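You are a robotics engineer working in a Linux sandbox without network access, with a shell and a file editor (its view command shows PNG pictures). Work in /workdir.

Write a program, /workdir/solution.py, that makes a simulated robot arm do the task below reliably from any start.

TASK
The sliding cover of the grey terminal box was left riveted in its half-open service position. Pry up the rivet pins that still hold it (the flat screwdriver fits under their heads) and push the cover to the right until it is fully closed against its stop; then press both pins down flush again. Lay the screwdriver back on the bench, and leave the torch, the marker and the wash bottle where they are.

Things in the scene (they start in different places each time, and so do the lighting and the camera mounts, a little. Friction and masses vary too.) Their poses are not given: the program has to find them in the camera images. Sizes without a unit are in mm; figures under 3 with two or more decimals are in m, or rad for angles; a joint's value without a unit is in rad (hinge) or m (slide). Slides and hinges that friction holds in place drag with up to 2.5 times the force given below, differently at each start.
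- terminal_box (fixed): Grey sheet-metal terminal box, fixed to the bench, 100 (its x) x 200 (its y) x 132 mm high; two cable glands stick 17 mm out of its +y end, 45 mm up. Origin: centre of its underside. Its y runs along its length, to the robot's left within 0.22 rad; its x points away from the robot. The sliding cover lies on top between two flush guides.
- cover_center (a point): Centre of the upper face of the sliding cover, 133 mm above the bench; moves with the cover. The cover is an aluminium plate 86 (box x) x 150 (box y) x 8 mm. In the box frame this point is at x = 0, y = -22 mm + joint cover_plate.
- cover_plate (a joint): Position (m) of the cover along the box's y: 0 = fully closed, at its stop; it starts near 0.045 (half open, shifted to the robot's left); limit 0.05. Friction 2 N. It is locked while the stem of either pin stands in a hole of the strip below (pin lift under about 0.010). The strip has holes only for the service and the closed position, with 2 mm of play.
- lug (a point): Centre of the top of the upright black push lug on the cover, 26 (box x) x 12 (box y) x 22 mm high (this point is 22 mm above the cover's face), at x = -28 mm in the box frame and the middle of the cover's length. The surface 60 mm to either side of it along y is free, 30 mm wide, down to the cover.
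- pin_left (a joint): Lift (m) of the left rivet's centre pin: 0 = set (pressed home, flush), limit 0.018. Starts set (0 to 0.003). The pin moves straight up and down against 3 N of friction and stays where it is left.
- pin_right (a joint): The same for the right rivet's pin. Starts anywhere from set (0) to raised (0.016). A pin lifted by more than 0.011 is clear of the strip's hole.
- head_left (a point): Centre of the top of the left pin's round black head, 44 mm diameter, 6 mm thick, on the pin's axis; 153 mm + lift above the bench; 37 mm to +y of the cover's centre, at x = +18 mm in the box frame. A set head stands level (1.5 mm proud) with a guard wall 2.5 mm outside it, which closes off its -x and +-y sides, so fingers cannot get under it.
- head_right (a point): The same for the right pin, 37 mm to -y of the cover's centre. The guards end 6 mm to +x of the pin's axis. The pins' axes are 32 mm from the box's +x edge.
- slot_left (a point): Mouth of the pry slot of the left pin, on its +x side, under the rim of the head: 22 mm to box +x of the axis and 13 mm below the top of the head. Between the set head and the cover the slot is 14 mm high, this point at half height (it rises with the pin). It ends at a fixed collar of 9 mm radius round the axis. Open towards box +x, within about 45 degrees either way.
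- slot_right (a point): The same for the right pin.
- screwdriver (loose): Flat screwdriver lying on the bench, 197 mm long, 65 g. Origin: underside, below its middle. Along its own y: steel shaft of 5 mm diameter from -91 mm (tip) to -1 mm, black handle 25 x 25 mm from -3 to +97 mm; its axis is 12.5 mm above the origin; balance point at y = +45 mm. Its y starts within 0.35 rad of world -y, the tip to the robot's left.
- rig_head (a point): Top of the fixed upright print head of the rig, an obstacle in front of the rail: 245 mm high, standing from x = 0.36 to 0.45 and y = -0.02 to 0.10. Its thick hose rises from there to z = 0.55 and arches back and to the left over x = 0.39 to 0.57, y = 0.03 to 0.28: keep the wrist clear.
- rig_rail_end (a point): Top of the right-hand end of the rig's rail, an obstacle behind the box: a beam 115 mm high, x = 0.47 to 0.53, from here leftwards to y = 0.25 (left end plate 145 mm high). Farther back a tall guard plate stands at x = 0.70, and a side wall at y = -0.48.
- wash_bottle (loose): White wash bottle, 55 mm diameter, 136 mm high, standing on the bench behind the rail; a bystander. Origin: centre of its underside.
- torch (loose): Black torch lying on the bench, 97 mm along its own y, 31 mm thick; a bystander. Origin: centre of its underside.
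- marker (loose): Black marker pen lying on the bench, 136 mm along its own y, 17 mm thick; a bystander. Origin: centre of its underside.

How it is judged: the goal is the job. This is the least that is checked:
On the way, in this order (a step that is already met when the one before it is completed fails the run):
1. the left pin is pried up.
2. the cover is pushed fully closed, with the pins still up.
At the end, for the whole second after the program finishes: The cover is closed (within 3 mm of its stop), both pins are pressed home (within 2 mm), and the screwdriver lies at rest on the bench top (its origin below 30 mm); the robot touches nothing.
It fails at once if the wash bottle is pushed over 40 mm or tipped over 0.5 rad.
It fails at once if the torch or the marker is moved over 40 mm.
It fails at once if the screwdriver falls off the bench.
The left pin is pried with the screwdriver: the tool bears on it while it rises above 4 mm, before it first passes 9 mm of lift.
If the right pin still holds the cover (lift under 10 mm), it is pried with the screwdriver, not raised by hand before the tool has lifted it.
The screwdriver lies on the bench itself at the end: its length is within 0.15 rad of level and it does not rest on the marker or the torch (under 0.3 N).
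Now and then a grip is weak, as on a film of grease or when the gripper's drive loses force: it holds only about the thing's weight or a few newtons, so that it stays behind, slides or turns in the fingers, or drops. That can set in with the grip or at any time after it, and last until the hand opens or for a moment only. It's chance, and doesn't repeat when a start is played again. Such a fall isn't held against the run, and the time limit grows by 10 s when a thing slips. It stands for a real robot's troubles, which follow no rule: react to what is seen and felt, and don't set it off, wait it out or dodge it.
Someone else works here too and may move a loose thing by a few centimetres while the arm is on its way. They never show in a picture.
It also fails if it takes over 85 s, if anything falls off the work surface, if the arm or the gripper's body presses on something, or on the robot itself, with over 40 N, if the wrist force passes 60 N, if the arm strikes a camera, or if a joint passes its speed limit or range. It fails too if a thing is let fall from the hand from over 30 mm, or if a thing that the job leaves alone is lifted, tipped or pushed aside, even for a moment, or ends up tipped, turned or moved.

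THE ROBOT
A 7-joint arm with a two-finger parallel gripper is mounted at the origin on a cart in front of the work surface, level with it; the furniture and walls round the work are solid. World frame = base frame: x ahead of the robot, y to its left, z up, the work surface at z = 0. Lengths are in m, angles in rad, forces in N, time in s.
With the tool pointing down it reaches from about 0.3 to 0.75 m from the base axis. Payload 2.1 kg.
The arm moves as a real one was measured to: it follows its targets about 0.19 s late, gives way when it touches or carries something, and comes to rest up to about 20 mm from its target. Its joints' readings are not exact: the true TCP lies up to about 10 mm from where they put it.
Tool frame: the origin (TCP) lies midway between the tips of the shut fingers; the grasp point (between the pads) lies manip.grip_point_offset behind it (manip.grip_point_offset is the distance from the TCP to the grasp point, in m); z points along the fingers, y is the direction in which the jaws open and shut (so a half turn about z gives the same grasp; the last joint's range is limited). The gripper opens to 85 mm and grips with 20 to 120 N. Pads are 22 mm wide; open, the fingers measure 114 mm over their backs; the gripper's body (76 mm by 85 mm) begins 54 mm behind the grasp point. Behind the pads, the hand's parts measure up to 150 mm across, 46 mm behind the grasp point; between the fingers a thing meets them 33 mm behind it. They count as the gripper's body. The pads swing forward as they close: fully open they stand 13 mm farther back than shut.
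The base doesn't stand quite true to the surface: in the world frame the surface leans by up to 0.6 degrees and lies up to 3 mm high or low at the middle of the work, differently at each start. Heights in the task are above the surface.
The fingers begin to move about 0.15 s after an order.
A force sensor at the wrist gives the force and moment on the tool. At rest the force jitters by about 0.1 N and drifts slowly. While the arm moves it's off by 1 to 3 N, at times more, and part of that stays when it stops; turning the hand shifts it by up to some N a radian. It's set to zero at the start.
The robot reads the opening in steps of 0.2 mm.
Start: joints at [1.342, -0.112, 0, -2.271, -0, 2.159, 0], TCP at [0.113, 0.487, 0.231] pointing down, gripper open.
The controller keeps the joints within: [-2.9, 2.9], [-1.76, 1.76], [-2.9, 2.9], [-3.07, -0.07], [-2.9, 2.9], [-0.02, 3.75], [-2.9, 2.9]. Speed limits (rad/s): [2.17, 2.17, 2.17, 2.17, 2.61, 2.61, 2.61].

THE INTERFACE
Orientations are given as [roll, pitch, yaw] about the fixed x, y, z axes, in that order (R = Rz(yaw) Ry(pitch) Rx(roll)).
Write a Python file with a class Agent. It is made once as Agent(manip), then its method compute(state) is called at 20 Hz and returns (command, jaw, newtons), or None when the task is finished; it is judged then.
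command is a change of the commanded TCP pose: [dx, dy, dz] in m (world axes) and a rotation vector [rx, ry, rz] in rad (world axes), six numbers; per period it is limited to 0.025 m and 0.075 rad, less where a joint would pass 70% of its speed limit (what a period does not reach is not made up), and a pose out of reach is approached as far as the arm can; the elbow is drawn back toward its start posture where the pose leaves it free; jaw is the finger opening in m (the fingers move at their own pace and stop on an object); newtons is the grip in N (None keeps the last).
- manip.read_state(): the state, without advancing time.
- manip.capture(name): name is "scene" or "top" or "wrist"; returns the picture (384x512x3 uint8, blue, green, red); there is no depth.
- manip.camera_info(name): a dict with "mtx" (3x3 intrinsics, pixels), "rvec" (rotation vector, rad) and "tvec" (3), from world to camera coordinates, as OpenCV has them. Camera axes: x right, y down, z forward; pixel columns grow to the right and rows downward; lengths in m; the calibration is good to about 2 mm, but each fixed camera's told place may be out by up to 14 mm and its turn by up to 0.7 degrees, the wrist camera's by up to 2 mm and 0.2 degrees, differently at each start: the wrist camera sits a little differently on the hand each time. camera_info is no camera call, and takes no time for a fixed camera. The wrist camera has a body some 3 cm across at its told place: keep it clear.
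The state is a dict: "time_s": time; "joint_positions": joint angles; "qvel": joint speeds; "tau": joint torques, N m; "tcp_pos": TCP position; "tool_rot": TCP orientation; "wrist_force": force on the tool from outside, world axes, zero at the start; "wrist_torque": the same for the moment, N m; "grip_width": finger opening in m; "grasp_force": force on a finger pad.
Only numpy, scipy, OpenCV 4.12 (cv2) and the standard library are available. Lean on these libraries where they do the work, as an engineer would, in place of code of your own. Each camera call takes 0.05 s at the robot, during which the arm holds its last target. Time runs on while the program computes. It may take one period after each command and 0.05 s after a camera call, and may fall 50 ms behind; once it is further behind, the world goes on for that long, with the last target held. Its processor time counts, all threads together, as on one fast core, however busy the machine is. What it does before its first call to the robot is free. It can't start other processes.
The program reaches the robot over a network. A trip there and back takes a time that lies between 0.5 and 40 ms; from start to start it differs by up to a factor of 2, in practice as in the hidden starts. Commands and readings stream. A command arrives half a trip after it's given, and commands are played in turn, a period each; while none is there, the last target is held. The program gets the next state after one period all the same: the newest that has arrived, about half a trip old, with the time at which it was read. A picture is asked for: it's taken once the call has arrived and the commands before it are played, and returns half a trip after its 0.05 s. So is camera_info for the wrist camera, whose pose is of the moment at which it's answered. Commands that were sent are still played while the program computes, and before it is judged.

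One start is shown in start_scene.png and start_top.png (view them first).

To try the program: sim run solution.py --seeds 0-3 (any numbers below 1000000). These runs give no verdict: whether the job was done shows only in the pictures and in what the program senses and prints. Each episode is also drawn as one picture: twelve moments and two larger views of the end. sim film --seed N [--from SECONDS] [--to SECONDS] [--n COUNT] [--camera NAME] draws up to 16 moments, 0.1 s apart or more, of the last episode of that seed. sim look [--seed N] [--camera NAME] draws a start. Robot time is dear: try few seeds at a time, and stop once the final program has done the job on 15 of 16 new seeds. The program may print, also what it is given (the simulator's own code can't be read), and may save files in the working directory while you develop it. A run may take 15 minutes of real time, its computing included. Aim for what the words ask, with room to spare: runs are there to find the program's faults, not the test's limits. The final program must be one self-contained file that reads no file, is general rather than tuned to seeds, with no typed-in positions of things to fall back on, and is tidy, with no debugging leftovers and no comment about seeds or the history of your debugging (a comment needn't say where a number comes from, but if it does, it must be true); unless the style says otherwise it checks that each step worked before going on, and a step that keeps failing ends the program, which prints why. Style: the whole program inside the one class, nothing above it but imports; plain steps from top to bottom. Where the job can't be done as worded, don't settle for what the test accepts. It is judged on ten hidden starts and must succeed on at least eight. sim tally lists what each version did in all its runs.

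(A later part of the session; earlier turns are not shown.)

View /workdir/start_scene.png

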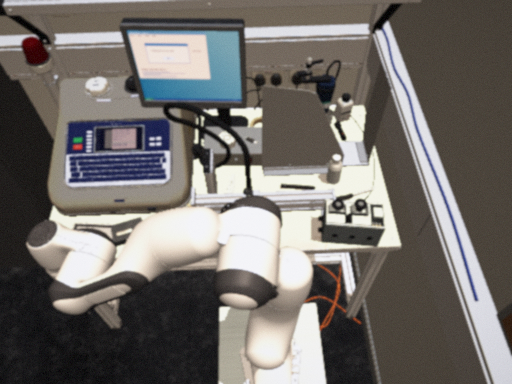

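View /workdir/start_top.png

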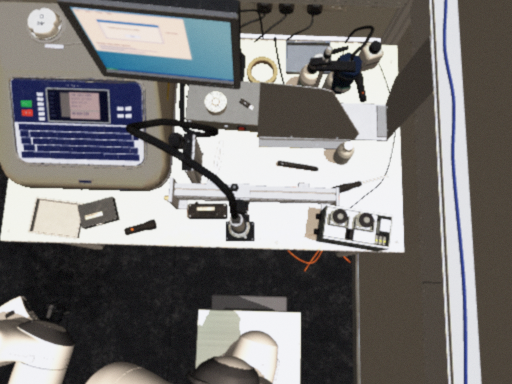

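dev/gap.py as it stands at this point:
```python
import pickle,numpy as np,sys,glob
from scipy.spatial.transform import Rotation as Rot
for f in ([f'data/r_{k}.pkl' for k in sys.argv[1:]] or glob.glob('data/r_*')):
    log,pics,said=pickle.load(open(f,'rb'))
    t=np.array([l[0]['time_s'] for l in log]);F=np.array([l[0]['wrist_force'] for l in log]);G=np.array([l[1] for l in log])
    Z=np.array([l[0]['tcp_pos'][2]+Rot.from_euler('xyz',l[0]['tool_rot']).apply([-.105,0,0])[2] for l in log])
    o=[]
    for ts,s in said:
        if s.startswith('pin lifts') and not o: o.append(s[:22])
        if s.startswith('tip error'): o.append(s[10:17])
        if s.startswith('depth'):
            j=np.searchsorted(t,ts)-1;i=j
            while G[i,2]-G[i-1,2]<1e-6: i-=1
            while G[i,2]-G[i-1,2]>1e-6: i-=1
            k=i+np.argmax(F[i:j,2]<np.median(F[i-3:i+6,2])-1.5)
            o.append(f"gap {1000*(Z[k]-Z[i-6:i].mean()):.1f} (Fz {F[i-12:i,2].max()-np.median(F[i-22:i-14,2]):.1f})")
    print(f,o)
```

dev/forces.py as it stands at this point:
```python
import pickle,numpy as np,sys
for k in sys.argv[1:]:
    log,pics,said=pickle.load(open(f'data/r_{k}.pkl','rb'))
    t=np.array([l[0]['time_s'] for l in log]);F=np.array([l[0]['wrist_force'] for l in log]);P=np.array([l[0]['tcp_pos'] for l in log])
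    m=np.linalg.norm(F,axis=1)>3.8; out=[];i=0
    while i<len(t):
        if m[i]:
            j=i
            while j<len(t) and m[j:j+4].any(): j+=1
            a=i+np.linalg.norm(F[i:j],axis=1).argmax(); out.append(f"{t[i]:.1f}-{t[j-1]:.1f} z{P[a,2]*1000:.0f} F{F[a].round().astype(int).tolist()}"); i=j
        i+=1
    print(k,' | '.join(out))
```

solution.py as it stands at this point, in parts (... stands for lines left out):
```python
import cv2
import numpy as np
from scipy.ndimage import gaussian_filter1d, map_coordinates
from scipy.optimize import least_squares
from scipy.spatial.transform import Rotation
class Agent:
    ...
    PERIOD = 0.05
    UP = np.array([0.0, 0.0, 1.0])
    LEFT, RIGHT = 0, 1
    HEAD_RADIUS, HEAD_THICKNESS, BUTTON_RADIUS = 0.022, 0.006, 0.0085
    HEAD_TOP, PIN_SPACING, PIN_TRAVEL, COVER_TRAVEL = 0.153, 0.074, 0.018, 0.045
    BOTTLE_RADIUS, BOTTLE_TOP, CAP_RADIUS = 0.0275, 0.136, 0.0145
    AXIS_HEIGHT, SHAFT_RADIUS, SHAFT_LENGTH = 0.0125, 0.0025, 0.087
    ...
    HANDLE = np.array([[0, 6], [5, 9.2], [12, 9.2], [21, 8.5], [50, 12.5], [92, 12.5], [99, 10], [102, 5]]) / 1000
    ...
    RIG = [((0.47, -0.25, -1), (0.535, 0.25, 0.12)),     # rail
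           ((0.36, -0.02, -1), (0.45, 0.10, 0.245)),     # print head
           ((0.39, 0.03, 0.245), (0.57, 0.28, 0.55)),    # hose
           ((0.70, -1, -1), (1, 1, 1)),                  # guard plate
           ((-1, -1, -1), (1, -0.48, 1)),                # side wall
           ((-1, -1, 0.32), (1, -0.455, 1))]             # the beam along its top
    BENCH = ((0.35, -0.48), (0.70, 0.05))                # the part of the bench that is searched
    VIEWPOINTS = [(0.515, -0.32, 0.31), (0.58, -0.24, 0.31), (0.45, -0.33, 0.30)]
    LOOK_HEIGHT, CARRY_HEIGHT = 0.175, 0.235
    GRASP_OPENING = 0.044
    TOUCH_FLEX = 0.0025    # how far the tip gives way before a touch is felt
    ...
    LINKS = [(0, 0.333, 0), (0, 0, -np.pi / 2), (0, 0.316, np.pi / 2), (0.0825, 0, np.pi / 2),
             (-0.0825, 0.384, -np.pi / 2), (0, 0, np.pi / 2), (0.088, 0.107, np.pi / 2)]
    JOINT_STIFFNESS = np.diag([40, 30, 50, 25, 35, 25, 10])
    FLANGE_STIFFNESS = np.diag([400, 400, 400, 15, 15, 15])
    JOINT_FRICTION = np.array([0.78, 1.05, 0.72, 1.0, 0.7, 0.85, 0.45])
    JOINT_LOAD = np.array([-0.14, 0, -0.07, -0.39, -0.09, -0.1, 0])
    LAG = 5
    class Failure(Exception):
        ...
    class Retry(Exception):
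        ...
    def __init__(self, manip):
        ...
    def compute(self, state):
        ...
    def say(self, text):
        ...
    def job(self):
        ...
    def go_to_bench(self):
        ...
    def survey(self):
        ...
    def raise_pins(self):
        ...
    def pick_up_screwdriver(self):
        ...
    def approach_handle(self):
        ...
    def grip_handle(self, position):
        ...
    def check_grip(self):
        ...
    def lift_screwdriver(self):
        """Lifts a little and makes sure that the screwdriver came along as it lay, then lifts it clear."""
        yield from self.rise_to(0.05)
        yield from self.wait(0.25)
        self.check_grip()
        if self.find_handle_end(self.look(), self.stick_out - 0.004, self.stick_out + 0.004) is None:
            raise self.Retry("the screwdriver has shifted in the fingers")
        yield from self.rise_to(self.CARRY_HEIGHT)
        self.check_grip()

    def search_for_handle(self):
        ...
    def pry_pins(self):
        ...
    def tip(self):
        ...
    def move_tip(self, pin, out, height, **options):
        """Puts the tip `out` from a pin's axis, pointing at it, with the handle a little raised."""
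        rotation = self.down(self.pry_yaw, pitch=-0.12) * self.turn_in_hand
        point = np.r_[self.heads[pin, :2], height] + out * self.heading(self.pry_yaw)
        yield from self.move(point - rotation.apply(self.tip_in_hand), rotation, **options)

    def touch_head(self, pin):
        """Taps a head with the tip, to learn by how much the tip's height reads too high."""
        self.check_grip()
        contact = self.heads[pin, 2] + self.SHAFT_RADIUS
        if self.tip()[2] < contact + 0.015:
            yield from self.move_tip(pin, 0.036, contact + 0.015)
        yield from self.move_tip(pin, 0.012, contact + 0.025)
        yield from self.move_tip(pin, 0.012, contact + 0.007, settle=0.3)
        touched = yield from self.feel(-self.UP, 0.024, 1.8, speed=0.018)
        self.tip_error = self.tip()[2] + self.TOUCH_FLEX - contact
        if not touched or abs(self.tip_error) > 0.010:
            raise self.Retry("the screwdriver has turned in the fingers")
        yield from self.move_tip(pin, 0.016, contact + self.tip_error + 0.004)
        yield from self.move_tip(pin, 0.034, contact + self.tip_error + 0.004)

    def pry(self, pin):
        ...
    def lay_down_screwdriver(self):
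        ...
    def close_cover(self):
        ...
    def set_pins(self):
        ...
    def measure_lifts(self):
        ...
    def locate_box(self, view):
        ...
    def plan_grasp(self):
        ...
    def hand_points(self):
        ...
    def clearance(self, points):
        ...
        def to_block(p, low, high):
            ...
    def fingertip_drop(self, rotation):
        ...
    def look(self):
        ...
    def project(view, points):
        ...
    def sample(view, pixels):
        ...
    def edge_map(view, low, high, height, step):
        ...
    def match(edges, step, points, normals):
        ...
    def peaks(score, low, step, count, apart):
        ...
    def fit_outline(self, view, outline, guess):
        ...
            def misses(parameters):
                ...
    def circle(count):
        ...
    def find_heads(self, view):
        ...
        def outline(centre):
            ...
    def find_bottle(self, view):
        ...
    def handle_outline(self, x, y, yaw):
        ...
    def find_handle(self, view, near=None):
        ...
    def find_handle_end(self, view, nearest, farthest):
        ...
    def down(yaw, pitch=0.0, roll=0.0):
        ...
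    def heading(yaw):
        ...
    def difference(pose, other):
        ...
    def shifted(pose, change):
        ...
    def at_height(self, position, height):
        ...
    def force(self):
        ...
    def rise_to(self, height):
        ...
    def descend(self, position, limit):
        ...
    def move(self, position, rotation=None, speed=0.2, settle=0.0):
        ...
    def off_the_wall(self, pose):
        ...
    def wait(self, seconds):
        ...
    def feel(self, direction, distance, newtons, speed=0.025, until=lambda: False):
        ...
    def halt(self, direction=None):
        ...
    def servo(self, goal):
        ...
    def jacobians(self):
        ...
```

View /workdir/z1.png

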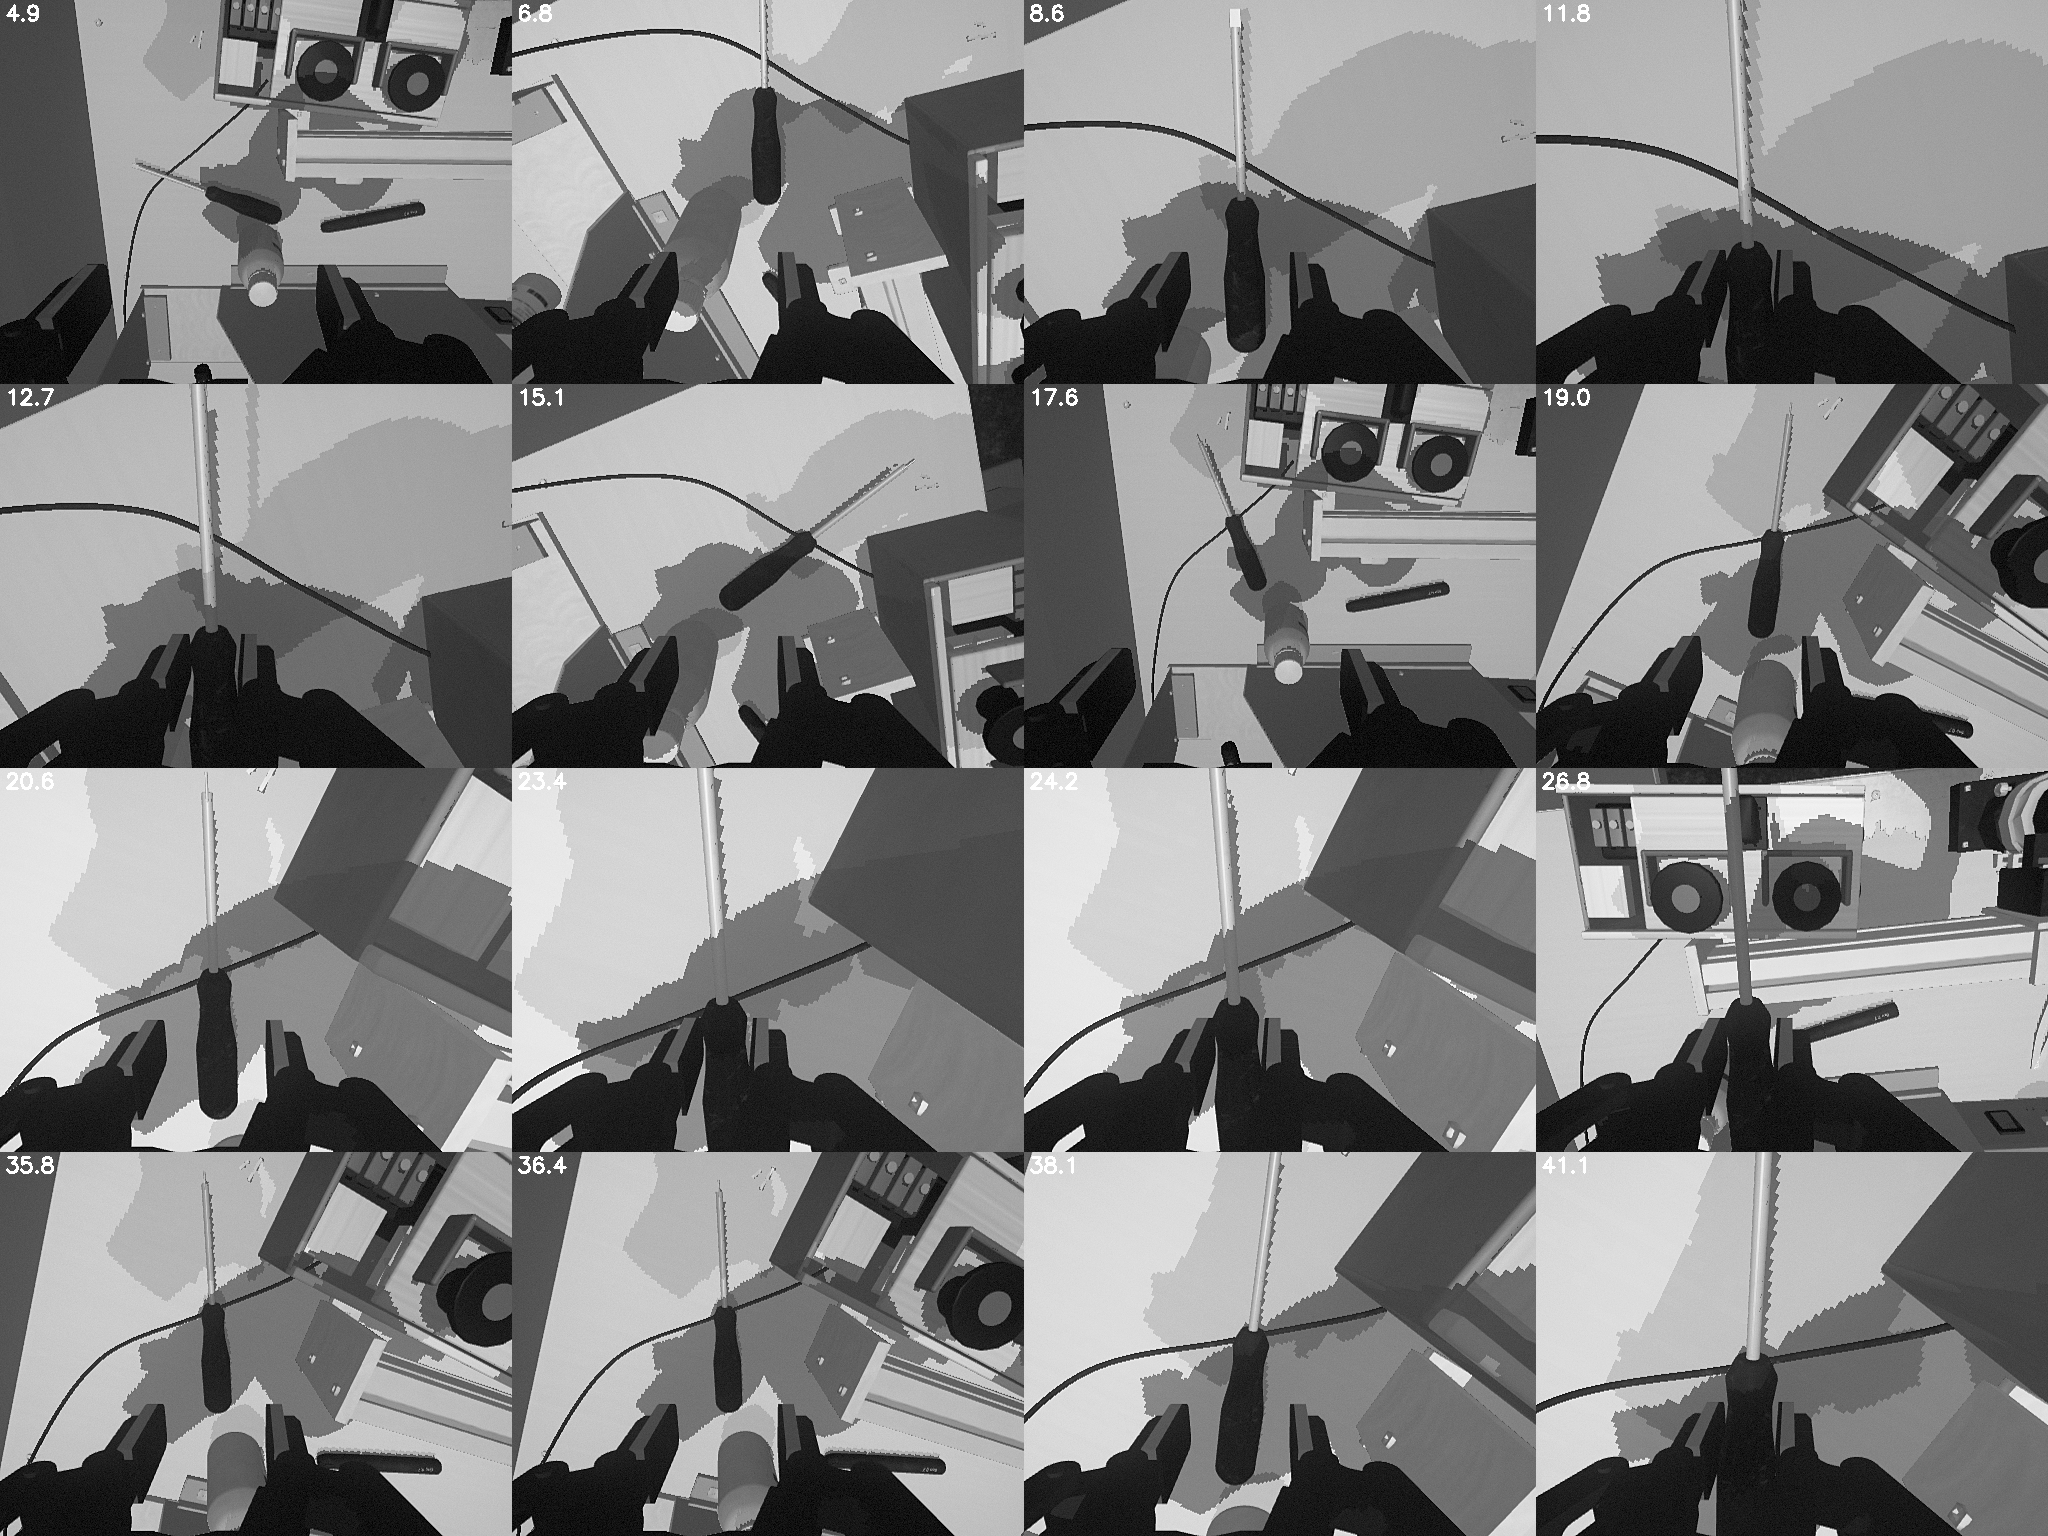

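```bash
cd /workdir; python3 - <<'E'
s=open('solution.py').read()
def rep(a,b):
    global s
    assert a in s,a
    s=s.replace(a,b)
rep("self.down(self.pry_yaw, pitch=-0.12)","self.down(self.pry_yaw, self.pry_pitch)")
rep("""        contact = self.heads[pin, 2] + self.SHAFT_RADIUS
""","""        contact = self.heads[pin, 2] + self.SHAFT_RADIUS
        self.pry_pitch = -0.12
""")
rep("self.feel(-self.UP, 0.024, 1.8, speed=0.018)","self.feel(-self.UP, 0.033, 1.8, speed=0.018)")
rep("""        if not touched or abs(self.tip_error) > 0.010:
            raise self.Retry("the screwdriver has turned in the fingers")
""","""        if not touched or not -0.021 < self.tip_error < 0.010:
            raise self.Retry("the screwdriver has turned in the fingers")
        # A tip that sits high means a handle that hangs low: tilt the hand to make up for it.
        self.pry_pitch += min(0.0, self.tip_error + 0.005) / np.linalg.norm(self.tip_in_hand)
""")
rep("self.stick_out - 0.004, self.stick_out + 0.004","self.stick_out - 0.005, self.stick_out + 0.005")
open('solution.py','w').write(s)
t=open('dev/inj_loose.py').read(); open('dev/inj_loose.py','w').write(s+open('dev/wrap.txt').read()+t[t.index('\n_B2=Agent'):])
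E
sim run dev/inj_loose.py --seeds 13; python3 dev/gap.py 48507; python3 dev/forces.py 48507; cat solution.py
```

```text
seed 13: ran (60.44 s, 0.47 s of it while the program computed)
  peaks (forces smoothed over 0.04 s; joint_speed as a share of its limit): {'wrist_N': 23.02, 'joint_speed': 0.56}; upsets: ['screwdriver was moved 32 mm at 5.9 s']
  printed:
     11.7 s    handle [ 0.55  -0.387  1.217] bottle [ 0.637 -0.292] rpy [3.14 0.   1.22] room 20 out 18.0 w 22.7
     13.4 s  INJECT
     13.8 s  the grip is weak; taking a new grip
     14.3 s  the screwdriver has slipped out
     23.4 s    handle [ 0.5   -0.359  0.38 ] bottle [ 0.637 -0.292] rpy [-3.04  0.    0.38] room 16 out 21.5 w 22.5
     26.8 s  pin lifts: left 1.5 mm, right 7.8 mm
     30.1 s  tip error -0.0102
     39.7 s  pin lifts: left 17.7 mm, right 17.6 mm
     51.9 s  pin lifts: left 18.2 mm, right 18.2 mm
     51.9 s  the cover has moved 45.7 mm
     59.0 s  pin lifts: left -0.8 mm, right -0.2 mm
     59.0 s  done: cover closed, pins set, screwdriver on the bench
    log 48507
seed 13 drawn, picture: /workdir/pics/film_30_13.png
1 run
data/r_48507.pkl ['pin lifts: left 1.5 mm', '-0.0102', 'gap 5.8 (Fz 0.6)', 'gap 7.1 (Fz 0.6)']
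48507 10.4-10.7 z-0 F[-5, 3, 6] | 22.1-22.4 z9 F[-2, 2, 10] | 32.1-33.4 z170 F[3, 0, -14] | 36.4-37.4 z169 F[1, -1, -12] | 43.2-43.6 z14 F[-1, 2, 6] | 48.0-49.9 z147 F[-3, 19, 8] | 53.5-54.6 z156 F[-7, 8, 22] | 56.5-57.5 z156 F[-7, 8, 22]
import cv2
import numpy as np
from scipy.ndimage import gaussian_filter1d, map_coordinates
from scipy.optimize import least_squares
from scipy.spatial.transform import Rotation


class Agent:
    """Pries up the rivet pins, closes the cover and sets the pins again.

    The steps are generators that yield one command per period. A pose is a pair
    (position, Rotation); lengths are in m. The wrist camera sits on the hand's -x side,
    and the screwdriver is held with its tip on that side.
    """

    PERIOD = 0.05
    UP = np.array([0.0, 0.0, 1.0])
    LEFT, RIGHT = 0, 1

    HEAD_RADIUS, HEAD_THICKNESS, BUTTON_RADIUS = 0.022, 0.006, 0.0085
    HEAD_TOP, PIN_SPACING, PIN_TRAVEL, COVER_TRAVEL = 0.153, 0.074, 0.018, 0.045
    BOTTLE_RADIUS, BOTTLE_TOP, CAP_RADIUS = 0.0275, 0.136, 0.0145
    AXIS_HEIGHT, SHAFT_RADIUS, SHAFT_LENGTH = 0.0125, 0.0025, 0.087
    # The handle's outline: distance behind its front end, and half width there.
    HANDLE = np.array([[0, 6], [5, 9.2], [12, 9.2], [21, 8.5], [50, 12.5], [92, 12.5], [99, 10], [102, 5]]) / 1000

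    # Fixed obstacles, as (lowest corner, highest corner).
    RIG = [((0.47, -0.25, -1), (0.535, 0.25, 0.12)),     # rail
           ((0.36, -0.02, -1), (0.45, 0.10, 0.245)),     # print head
           ((0.39, 0.03, 0.245), (0.57, 0.28, 0.55)),    # hose
           ((0.70, -1, -1), (1, 1, 1)),                  # guard plate
           ((-1, -1, -1), (1, -0.48, 1)),                # side wall
           ((-1, -1, 0.32), (1, -0.455, 1))]             # the beam along its top
    BENCH = ((0.35, -0.48), (0.70, 0.05))                # the part of the bench that is searched
    VIEWPOINTS = [(0.515, -0.32, 0.31), (0.58, -0.24, 0.31), (0.45, -0.33, 0.30)]
    LOOK_HEIGHT, CARRY_HEIGHT = 0.175, 0.235
    GRASP_OPENING = 0.044
    TOUCH_FLEX = 0.0025    # how far the tip gives way before a touch is felt

    # The arm's links (a, d, alpha), and its servo as fitted to recorded motion.
    LINKS = [(0, 0.333, 0), (0, 0, -np.pi / 2), (0, 0.316, np.pi / 2), (0.0825, 0, np.pi / 2),
             (-0.0825, 0.384, -np.pi / 2), (0, 0, np.pi / 2), (0.088, 0.107, np.pi / 2)]
    JOINT_STIFFNESS = np.diag([40, 30, 50, 25, 35, 25, 10])
    FLANGE_STIFFNESS = np.diag([400, 400, 400, 15, 15, 15])
    JOINT_FRICTION = np.array([0.78, 1.05, 0.72, 1.0, 0.7, 0.85, 0.45])
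    JOINT_LOAD = np.array([-0.14, 0, -0.07, -0.39, -0.09, -0.1, 0])
    LAG = 5

    class Failure(Exception):
        """The job cannot go on."""

    class Retry(Exception):
        """A step with the screwdriver did not work; a new grip may mend it."""

    def __init__(self, manip):
        self.manip = manip
        self.steps = None
        self.jaw, self.newtons = 0.085, 40
        self.forces = []
        self.hand = self.hand_points()
        self.bench = 0.0
        self.heads = self.bottle = self.handle = None
        self.pins_touched = False
        self.holding = False

    def compute(self, state):
        self.state = state
        self.pose = np.array(state["tcp_pos"]), Rotation.from_euler("xyz", state["tool_rot"])
        self.forces = self.forces[-4:] + [np.array(state["wrist_force"])]
        if self.steps is None:
            self.goal = self.commanded = self.pose
            self.past_goals = [self.pose] * self.LAG
            self.trim = np.zeros(6)
            self.steps = self.job()
        try:
            return next(self.steps, None)
        except self.Failure as failure:
            self.say(f"stopped: {failure}")
            return None

    def say(self, text):
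        print(f"{self.state['time_s']:5.1f} s  {text}")

    # ------------------------------------------------------------------ the job

    def job(self):
        yield from self.go_to_bench()
        yield from self.survey()
        yield from self.raise_pins()
        yield from self.close_cover()
        yield from self.set_pins()
        self.say("done: cover closed, pins set, screwdriver on the bench")

    def go_to_bench(self):
        """Swings round close to the base, inside the print head and its hose."""
        yield from self.move((0.29, 0.12, 0.39), self.down(0.7), speed=0.3)
        yield from self.move((0.30, -0.12, 0.39), self.down(0.2), speed=0.3)

    def survey(self):
        """Finds the pin heads, the bottle and the screwdriver."""
        for viewpoint in self.VIEWPOINTS:
            yield from self.move(viewpoint, self.down(0), settle=0.5)
            view = self.look()
            if self.heads is None:
                self.locate_box(view)
            if self.bottle is None:
                self.bottle = self.find_bottle(view)
            if self.handle is None:
                self.handle = self.find_handle(view)
            if all(thing is not None for thing in (self.heads, self.bottle, self.handle)):
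                return
        raise self.Failure("the pins, the bottle and the screwdriver were not all seen")

    def raise_pins(self):
        """Fetches the screwdriver, pries the pins up and puts it back; after a slip, all over again."""
        for _ in range(4):
            yield from self.pick_up_screwdriver()
            try:
                yield from self.lift_screwdriver()
                yield from self.pry_pins()
                raised = True
            except self.Retry as trouble:
                self.say(f"{trouble}; taking a new grip")
                raised = False
            yield from self.lay_down_screwdriver()
            if raised:
                return
        raise self.Failure("the pins could not be pried up")

    def pick_up_screwdriver(self):
        for _ in range(5):
            try:
                position = yield from self.approach_handle()
                yield from self.grip_handle(position)
                return
            except self.Retry as trouble:
                self.say(f"{trouble}; looking again")
                self.jaw = self.GRASP_OPENING
                yield from self.wait(0.4)
                yield from self.rise_to(self.LOOK_HEIGHT)
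        raise self.Failure("the screwdriver could not be picked up")

    def approach_handle(self):
        """Comes down over the handle and returns where to grip it. It may be moved meanwhile."""
        if self.handle is None:
            yield from self.search_for_handle()
        self.jaw, self.newtons = self.GRASP_OPENING, 120
        position, rotation, _ = self.plan_grasp()
        yield from self.move(self.at_height(position, self.LOOK_HEIGHT), rotation, settle=0.3)

        view = self.look()
        bottle = self.find_bottle(view)
        if bottle is not None and np.linalg.norm(bottle - self.bottle) < 0.06:
            self.bottle = bottle
        self.handle = self.find_handle(view, near=self.handle)
        if self.handle is None:
            raise self.Retry("the screwdriver is not where it was")
        position, rotation, room = self.plan_grasp()
        if room < -0.012:
            raise self.Failure("there is no room for the hand at the screwdriver")
        yield from self.move(self.at_height(position, 0.16), rotation)
        yield from self.descend(self.at_height(position, 0.065), limit=8)
        yield from self.wait(0.3)

        handle = self.find_handle(self.look(), near=self.handle)
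        if handle is None:
            raise self.Retry("the handle is not between the fingers")
        shift, self.handle = handle - self.handle, handle
        if np.linalg.norm(shift[:2]) > 0.008 or abs(shift[2]) > 0.1:
            raise self.Retry("the screwdriver has been moved")
        return position + np.r_[shift[:2], 0]

    def grip_handle(self, position):
        """Feels for the bench, closes just above it, and notes how the screwdriver lies in the hand."""
        yield from self.descend(self.at_height(position, 0.018), limit=8)
        touched = yield from self.feel(-self.UP, 0.032, 4)
        floor = self.pose[0][2] - self.fingertip_drop(self.pose[1])
        if not touched or floor > self.bench + 0.012:
            raise self.Retry("the fingers did not come down beside the handle")
        yield from self.move(np.r_[position[:2], self.pose[0][2] + 0.0055], settle=0.25)
        self.jaw = 0.0
        yield from self.wait(0.7)
        self.check_grip()

        position, rotation = self.resting_pose = self.pose
        across = rotation.apply([0, 1, 0])
        self.turn_in_hand = self.down(np.arctan2(across[0], -across[1])).inv() * rotation
        self.grip_in_hand = np.array([0, 0, position[2] - floor - self.AXIS_HEIGHT])
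        self.stick_out = self.find_handle_end(self.look(), 0.005, 0.075)
        if self.stick_out is None:
            raise self.Retry("the handle is not gripped where intended")
        self.tip_in_hand = self.grip_in_hand + self.turn_in_hand.inv().apply([-self.stick_out - self.SHAFT_LENGTH, 0, 0])
        self.holding = True

    def check_grip(self):
        if not 0.015 < self.state["grip_width"] < 0.030:
            raise self.Retry("the fingers are not on the handle")
        if self.state["grasp_force"] < 0.4 * self.newtons:
            raise self.Retry("the grip is weak")

    def lift_screwdriver(self):
        """Lifts a little and makes sure that the screwdriver came along as it lay, then lifts it clear."""
        yield from self.rise_to(0.05)
        yield from self.wait(0.25)
        self.check_grip()
        if self.find_handle_end(self.look(), self.stick_out - 0.005, self.stick_out + 0.005) is None:
            raise self.Retry("the screwdriver has shifted in the fingers")
        yield from self.rise_to(self.CARRY_HEIGHT)
        self.check_grip()

    def search_for_handle(self):
        self.jaw = 0.085
        yield from self.rise_to(self.CARRY_HEIGHT)
        for viewpoint in self.VIEWPOINTS:
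            yield from self.move(viewpoint, self.down(0), settle=0.4)
            self.handle = self.find_handle(self.look())
            if self.handle is not None:
                return
        raise self.Failure("the screwdriver is not to be seen lying on the bench")

    def pry_pins(self):
        """Pries up the left pin, and the right one unless it is well clear already."""
        lifts = yield from self.measure_lifts()
        low_pins = [pin for pin in (self.LEFT, self.RIGHT) if lifts[pin] < 0.015]
        if not low_pins:
            return
        self.pins_touched = True
        yield from self.touch_head(low_pins[0])
        for pin in low_pins:
            if not (yield from self.pry(pin)):
                self.say("the tip missed the slot; feeling for the head again")
                yield from self.touch_head(pin)
                if not (yield from self.pry(pin)):
                    raise self.Retry("the tip does not enter the slot")
        yield from self.rise_to(self.CARRY_HEIGHT - 0.02)
        lifts = yield from self.measure_lifts()
        if min(lifts) < 0.0135:
            raise self.Retry("a pin is still too low")

    def tip(self):
        return self.pose[0] + self.pose[1].apply(self.tip_in_hand)

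    def move_tip(self, pin, out, height, **options):
        """Puts the tip `out` from a pin's axis, pointing at it, with the handle a little raised."""
        rotation = self.down(self.pry_yaw, self.pry_pitch) * self.turn_in_hand
        point = np.r_[self.heads[pin, :2], height] + out * self.heading(self.pry_yaw)
        yield from self.move(point - rotation.apply(self.tip_in_hand), rotation, **options)

    def touch_head(self, pin):
        """Taps a head with the tip, to learn by how much the tip's height reads too high."""
        self.check_grip()
        contact = self.heads[pin, 2] + self.SHAFT_RADIUS
        self.pry_pitch = -0.12
        if self.tip()[2] < contact + 0.015:
            yield from self.move_tip(pin, 0.036, contact + 0.015)
        yield from self.move_tip(pin, 0.012, contact + 0.025)
        yield from self.move_tip(pin, 0.012, contact + 0.007, settle=0.3)
        touched = yield from self.feel(-self.UP, 0.033, 1.8, speed=0.018)
        self.tip_error = self.tip()[2] + self.TOUCH_FLEX - contact
        if not touched or not -0.021 < self.tip_error < 0.010:
            raise self.Retry("the screwdriver has turned in the fingers")
        # A tip that sits high means a handle that hangs low: tilt the hand to make up for it.
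        self.pry_pitch += min(0.0, self.tip_error + 0.005) / np.linalg.norm(self.tip_in_hand)
        yield from self.move_tip(pin, 0.016, contact + self.tip_error + 0.004)
        yield from self.move_tip(pin, 0.034, contact + self.tip_error + 0.004)

    def pry(self, pin):
        """Slides the tip under a head and lifts the pin to its stop; returns whether the tip went in."""
        self.check_grip()
        inwards = -self.heading(self.pry_yaw)
        cover, underside = self.set_height - 0.020, self.heads[pin, 2] - self.HEAD_THICKNESS
        height = (cover + underside) / 2 + 0.001 + self.tip_error
        highest = self.set_height + self.PIN_TRAVEL - self.HEAD_THICKNESS - self.SHAFT_RADIUS + self.tip_error + 0.007

        yield from self.move_tip(pin, 0.034, height, speed=0.08, settle=0.3)
        yield from self.feel(inwards, 0.023, 3.5, speed=0.04)
        entered = self.HEAD_RADIUS + (self.tip() - self.heads[pin]) @ inwards > 0.005
        if entered:
            yield from self.feel(self.UP, highest - height + 0.02, 10, speed=0.03, until=lambda: self.tip()[2] > highest)
            height = self.tip()[2] - 0.012
            yield from self.move_tip(pin, 0.013, height, settle=0.1)
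            self.tip_error += 0.001    # the load bends the tip down a little in the grip
        yield from self.move_tip(pin, 0.036, height, speed=0.08)
        return entered

    def lay_down_screwdriver(self):
< truncated lines 307-439 >
...tances.append(to_block(in_box, (-0.05, -0.1, -1), (0.05, 0.125, 0.172)))
        distances.append(np.maximum(to_bottle, points[:, 2] - self.BOTTLE_TOP))
        return np.min(distances)

    def fingertip_drop(self, rotation):
        """How far the lowest corner of the half-open fingers lies below the TCP."""
        corners = [(x, y, -0.003) for x in (-0.011, 0.011) for y in (-0.03, 0.03)]
        return -rotation.apply(corners)[:, 2].min()

    # ------------------------------------------------------------------ seeing

    def look(self):
        """A wrist picture: (grey image, projection matrix, camera position)."""
        image = cv2.cvtColor(self.manip.capture("wrist"), cv2.COLOR_BGR2GRAY)
        info = self.manip.camera_info("wrist")
        rotation, shift = cv2.Rodrigues(np.asarray(info["rvec"], float))[0], np.ravel(info["tvec"])
        return image.astype(np.float32), info["mtx"] @ np.c_[rotation, shift], -rotation.T @ shift

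    @staticmethod
    def project(view, points):
        pixels = points @ view[1][:, :3].T + view[1][:, 3]
        return pixels[..., :2] / pixels[..., 2:]

    @staticmethod
    def sample(view, pixels):
        return map_coordinates(view[0], [pixels[..., 1], pixels[..., 0]], order=1, mode="nearest")

    @staticmethod
    def edge_map(view, low, high, height, step):
        """Direction of the edges (dark to bright) in a level plane; rows run along x, columns along y."""
        to_world = np.array([[0, step, low[0]], [step, 0, low[1]], [0, 0, height], [0, 0, 1]])
        rows, columns = (np.subtract(high, low) / step).astype(int)
        plan = cv2.warpPerspective(cv2.GaussianBlur(view[0], (0, 0), 0.8), view[1] @ to_world, (columns, rows),
                                   flags=cv2.WARP_INVERSE_MAP | cv2.INTER_LINEAR, borderMode=cv2.BORDER_REPLICATE)
        gradient = np.array(np.gradient(cv2.GaussianBlur(np.log(plan + 10), (0, 0), 0.7)))
        return gradient / np.sqrt((gradient ** 2).sum(axis=0) + 0.05 ** 2)

    @staticmethod
    def match(edges, step, points, normals):
        """For each place in an edge map, how well an outline fits there, up to 1."""
        cells = np.round(points / step).astype(int)
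        half = abs(cells).max(axis=0)
        score = 0
        for axis in (0, 1):
            kernel = np.zeros(2 * half + 1, np.float32)
            np.add.at(kernel, tuple((cells + half).T), normals[:, axis] / len(points))
            score = score + cv2.filter2D(edges[axis], -1, kernel, borderType=cv2.BORDER_CONSTANT)
        return score

    @staticmethod
    def peaks(score, low, step, count, apart):
        """The best places in a score map, as (cell, place)."""
        score = score.copy()
        for _ in range(count):
            row, column = map(int, np.unravel_index(score.argmax(), score.shape))
            yield (row, column), np.add(low, (row * step, column * step))
            cv2.circle(score, (column, row), int(apart / step), -1, -1)

    def fit_outline(self, view, outline, guess):
        """Fits outline(parameters) -> (points, normals towards the bright side) to the picture's edges.

        Returns the parameters and the share of the outline that lies on an edge.
        """
        for reach in (7, 4, 3):
            points, normals = outline(guess)
            pixels = self.project(view, points)
            tangents = self.project(view, points + 0.001 * np.cross(self.UP, normals)) - pixels
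            across = tangents[:, ::-1] * [1, -1] / np.linalg.norm(tangents, axis=1, keepdims=True)
            across *= np.sign((across * (self.project(view, points + 0.001 * normals) - pixels)).sum(axis=1))[:, None]
            offsets = np.arange(-reach, reach + 0.1, 0.25)
            profiles = self.sample(view, pixels[:, None] + offsets[:, None] * across[:, None])
            # The ceiling hides the far edge of a shadow that lies against the outline.
            ceiling = 1.8 * (profiles.min(axis=1, keepdims=True) + 10)
            contrast = gaussian_filter1d(np.log(np.minimum(profiles + 10, ceiling)), 2, order=1, mode="nearest")
            near_edge = abs(offsets - offsets[contrast.argmax(axis=1)][:, None]) <= 1.25
            slope = np.maximum(np.gradient(profiles, axis=1), 1e-6) * near_edge
            edges = pixels + across * (slope @ offsets / slope.sum(axis=1))[:, None]
            seen = contrast.max(axis=1) > 0.03

            def misses(parameters):
                return ((self.project(view, outline(parameters)[0]) - edges) * across).sum(axis=1) * seen

            guess = least_squares(misses, guess, loss="cauchy", f_scale=0.5, max_nfev=8).x
        tolerance = np.maximum(1.2, 1.5 * np.linalg.norm(tangents, axis=1))
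        return guess, np.mean(seen & (abs(misses(guess)) < tolerance))

    @staticmethod
    def circle(count):
        angles = np.linspace(0, 2 * np.pi, count, endpoint=False)
        return np.c_[np.cos(angles), np.sin(angles), np.zeros(count)]

    def find_heads(self, view):
        """The centres of the left and the right head's top, or None."""
        ring, step, (low, high) = self.circle(72), 0.002, self.BENCH

        def outline(centre):
            rim = centre + self.HEAD_RADIUS * ring
            rim[((view[2] - rim) * ring).sum(axis=1) > 0, 2] -= self.HEAD_THICKNESS
            return np.r_[rim, centre + self.BUTTON_RADIUS * ring[::2]], np.r_[ring, -ring[::2]]

        points = np.r_[self.HEAD_RADIUS * ring, self.BUTTON_RADIUS * ring[::2]][:, :2]
        height = self.bench + self.HEAD_TOP + 0.007
        score = self.match(self.edge_map(view, low, high, height, step), step, points, np.r_[ring, -ring[::2]])
        heads = []
        for _, place in self.peaks(score, low, step, 4, 0.03):
            centre, share = self.fit_outline(view, outline, np.r_[place, height])
            if share > 0.6:
                for other in heads:
                    scale = self.PIN_SPACING / np.linalg.norm((centre - other)[:2])
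                    if abs(scale - 1) < 0.06:
                        pair = np.array(sorted([centre, other], key=lambda head: -head[1]))
                        return view[2] + scale * (pair - view[2])
                heads.append(centre)
        return None

    def find_bottle(self, view):
        """The bottle's place behind the rail, from its white cap, or None."""
        ring, step, low = self.circle(72), 0.0015, (0.55, self.BENCH[0][1])
        edges = self.edge_map(view, low, self.BENCH[1], self.bench + self.BOTTLE_TOP, step)
        score = self.match(edges, step, self.CAP_RADIUS * ring[:, :2], -ring)
        cell, place = next(self.peaks(score, low, step, 1, 0))
        return place if score[cell] > 0.72 else None

    def handle_outline(self, x, y, yaw):
        corners = np.r_[self.HANDLE * [1, -1], self.HANDLE[::-1], self.HANDLE[:1] * [1, -1]]
        sides = np.diff(corners, axis=0)
        lengths = np.linalg.norm(sides, axis=1)
        ends = np.r_[0, np.cumsum(lengths)]
        stations = np.arange(0.001, ends[-1], 0.002)
        points = np.c_[np.interp(stations, ends, corners[:, 0]), np.interp(stations, ends, corners[:, 1]), 0 * stations]
        normals = np.cross(np.c_[sides / lengths[:, None], 0 * lengths], self.UP)[np.searchsorted(ends, stations) - 1]
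        turn = Rotation.from_euler("z", yaw)
        return turn.apply(points) + [x, y, self.bench + self.AXIS_HEIGHT], turn.apply(normals)

    def find_handle(self, view, near=None):
        """The handle's front end and the direction from there to its back end, (x, y, yaw), or None."""
        step, (low, high), yaws = 0.003, self.BENCH, np.arange(0, np.pi, 0.11)
        if near is not None:
            middle = near[:2] + 0.05 * self.heading(near[2])[:2]
            low, high, yaws = middle - 0.11, middle + 0.11, near[2] + np.arange(-0.55, 0.56, 0.11)
        edges = self.edge_map(view, low, high, self.bench + self.AXIS_HEIGHT, step)
        outlines = [self.handle_outline(*(-0.051 * self.heading(yaw)[:2]), yaw) for yaw in yaws]
        scores = np.array([self.match(edges, step, points[:, :2], normals) for points, normals in outlines])
        guesses = [] if near is None else [near]
        for (row, column), middle in self.peaks(scores.max(axis=0), low, step, 5 if near is None else 2, 0.04):
            along = yaws[scores[:, row, column].argmax()]
            for yaw in (along, along - np.pi) if near is None else (along,):
                guesses.append(np.r_[middle - 0.051 * self.heading(yaw)[:2], yaw])
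        # The marker and the rail fit less well than this.
        best, best_share = None, 0.82 if near is None else 0.72
        for guess in guesses:
            handle, share = self.fit_outline(view, lambda place: self.handle_outline(*place), guess)
            if share > 0.85:
                return handle
            if share > best_share:
                best, best_share = handle, share
        return best

    def find_handle_end(self, view, nearest, farthest):
        """How far the gripped handle sticks out towards the tip, or None if it does not end in that range."""
        distances = np.arange(nearest - 0.002, farthest + 0.002, 0.0005)
        band = np.array([[(-distance, side, 0) for side in (-0.005, -0.004, 0.004, 0.005)] for distance in distances])
        in_hand = self.grip_in_hand + band @ self.turn_in_hand.as_matrix()
        points = self.pose[0] + in_hand @ self.pose[1].as_matrix().T
        brightness = np.log(self.sample(view, self.project(view, points)) + 10).mean(axis=1)
        contrast = gaussian_filter1d(np.minimum(brightness, brightness.min() + 0.9), 2, order=1, mode="nearest")
        return distances[contrast.argmax()] if contrast.max() > 0.04 else None

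    # ------------------------------------------------------------------ moving

    @staticmethod
    def down(yaw, pitch=0.0, roll=0.0):
        return Rotation.from_euler("xyz", [np.pi + roll, pitch, yaw])

    @staticmethod
    def heading(yaw):
        return np.array([np.cos(yaw), np.sin(yaw), 0.0])

    @staticmethod
    def difference(pose, other):
        return np.r_[pose[0] - other[0], (pose[1] * other[1].inv()).as_rotvec()]

    @staticmethod
    def shifted(pose, change):
        return pose[0] + change[:3], Rotation.from_rotvec(change[3:]) * pose[1]

    def at_height(self, position, height):
        return np.r_[position[:2], self.bench + height]

    def force(self):
        return np.median(self.forces[-3:], axis=0)

    def rise_to(self, height):
        if self.goal[0][2] < self.bench + height:
            yield from self.move(self.at_height(self.goal[0], height))

    def descend(self, position, limit):
        """A move among obstacles, which stops if the hand meets one."""
        start = self.force()
        for command in self.move(position, speed=0.15):
            yield command
            if np.linalg.norm(self.force() - start) > limit:
                self.halt()
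                raise self.Retry("the hand met something on the way down")

    def move(self, position, rotation=None, speed=0.2, settle=0.0):
        """A smooth straight move at the given mean speed."""
        start = self.goal
        change = self.difference((np.asarray(position), start[1] if rotation is None else rotation), start)
        distance = np.linalg.norm(change[:3])
        seconds = max(distance / speed, np.linalg.norm(change[3:]) / 0.85, 2.6 * np.sqrt(distance), 0.2)
        for share in np.linspace(0, 1, int(seconds / self.PERIOD) + 1)[1:]:
            yield self.servo(self.off_the_wall(self.shifted(start, change * share ** 2 * (3 - 2 * share))))
        yield from self.wait(settle)

    def off_the_wall(self, pose):
        """The pose, moved left as far as the wrist and the camera need to pass the side wall's top beam."""
        points = pose[0] + pose[1].apply(self.hand)
        limits = np.interp(points[:, 2], (0.25, 0.31), (-0.48, -0.447))
        return pose[0] + [0, max(0.0, (limits - points[:, 1]).max()), 0], pose[1]

    def wait(self, seconds):
        for _ in range(round(seconds / self.PERIOD)):
            yield self.servo(self.goal)

    def feel(self, direction, distance, newtons, speed=0.025, until=lambda: False):
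        """Creeps along a direction; returns whether a force of `newtons` stopped it."""
        start, trim, unloaded = self.goal, self.trim.copy(), np.median(self.forces, axis=0)
        stride = speed * self.PERIOD
        for count in range(1, int(distance / stride) + self.LAG + 2):
            yield self.servo((start[0] + direction * min(count * stride, distance), start[1]))
            resisted = all((unloaded - force) @ direction > newtons for force in self.forces[-2:])
            if resisted or until():
                self.halt(direction)
                self.trim = trim
                return resisted
        return False

    def halt(self, direction=None):
        """Takes the goal back to where the hand is, along the direction of travel if one is given."""
        ahead = self.goal[0] - self.pose[0]
        self.goal = (self.goal[0] - (ahead if direction is None else direction * (ahead @ direction)), self.goal[1])
        self.past_goals = [self.goal] * self.LAG

    def servo(self, goal):
        """One period's command towards the goal, making up for the joints' friction."""
        if self.holding and self.state["grip_width"] < 0.002:
            self.holding = False
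            raise self.Retry("the screwdriver has slipped out")
        self.past_goals.append(goal)
        due = self.past_goals.pop(0)
        error = self.difference(due, self.pose)
        at_tcp, at_flange = self.jacobians()
        wanted = np.linalg.pinv(at_tcp) @ (error + 4 * self.difference(goal, self.goal))
        torque = 0.8 * self.JOINT_FRICTION * np.tanh(wanted / 0.003) + self.JOINT_LOAD
        stiffness = self.JOINT_STIFFNESS + at_flange.T @ self.FLANGE_STIFFNESS @ at_flange
        scale = np.repeat([0.003, 0.012], 3)
        if np.all(abs(self.difference(goal, due)) < 4 * scale):
            self.trim += 0.04 * np.clip(error, -scale, scale)
        target = self.shifted(goal, self.trim + at_tcp @ np.linalg.solve(stiffness, torque))
        command = self.difference(target, self.commanded)
        command /= max(1, np.linalg.norm(command[:3]) / 0.0249, np.linalg.norm(command[3:]) / 0.0749)
        self.goal, self.commanded = goal, self.shifted(self.commanded, command)
        return command, self.jaw, self.newtons

    def jacobians(self):
        """The arm's Jacobians at the TCP and at the flange."""
        turn, origin, axes, origins = np.eye(3), np.zeros(3), [], []
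        for (a, d, alpha), angle in zip(self.LINKS, self.state["joint_positions"]):
            origin = origin + turn @ [a, -d * np.sin(alpha), d * np.cos(alpha)]
            turn = turn @ Rotation.from_euler("XZ", [alpha, angle]).as_matrix()
            axes.append(turn[:, 2])
            origins.append(origin)
        return [np.c_[np.cross(axes, point - np.array(origins)), axes].T for point in (self.pose[0], origin)]
```

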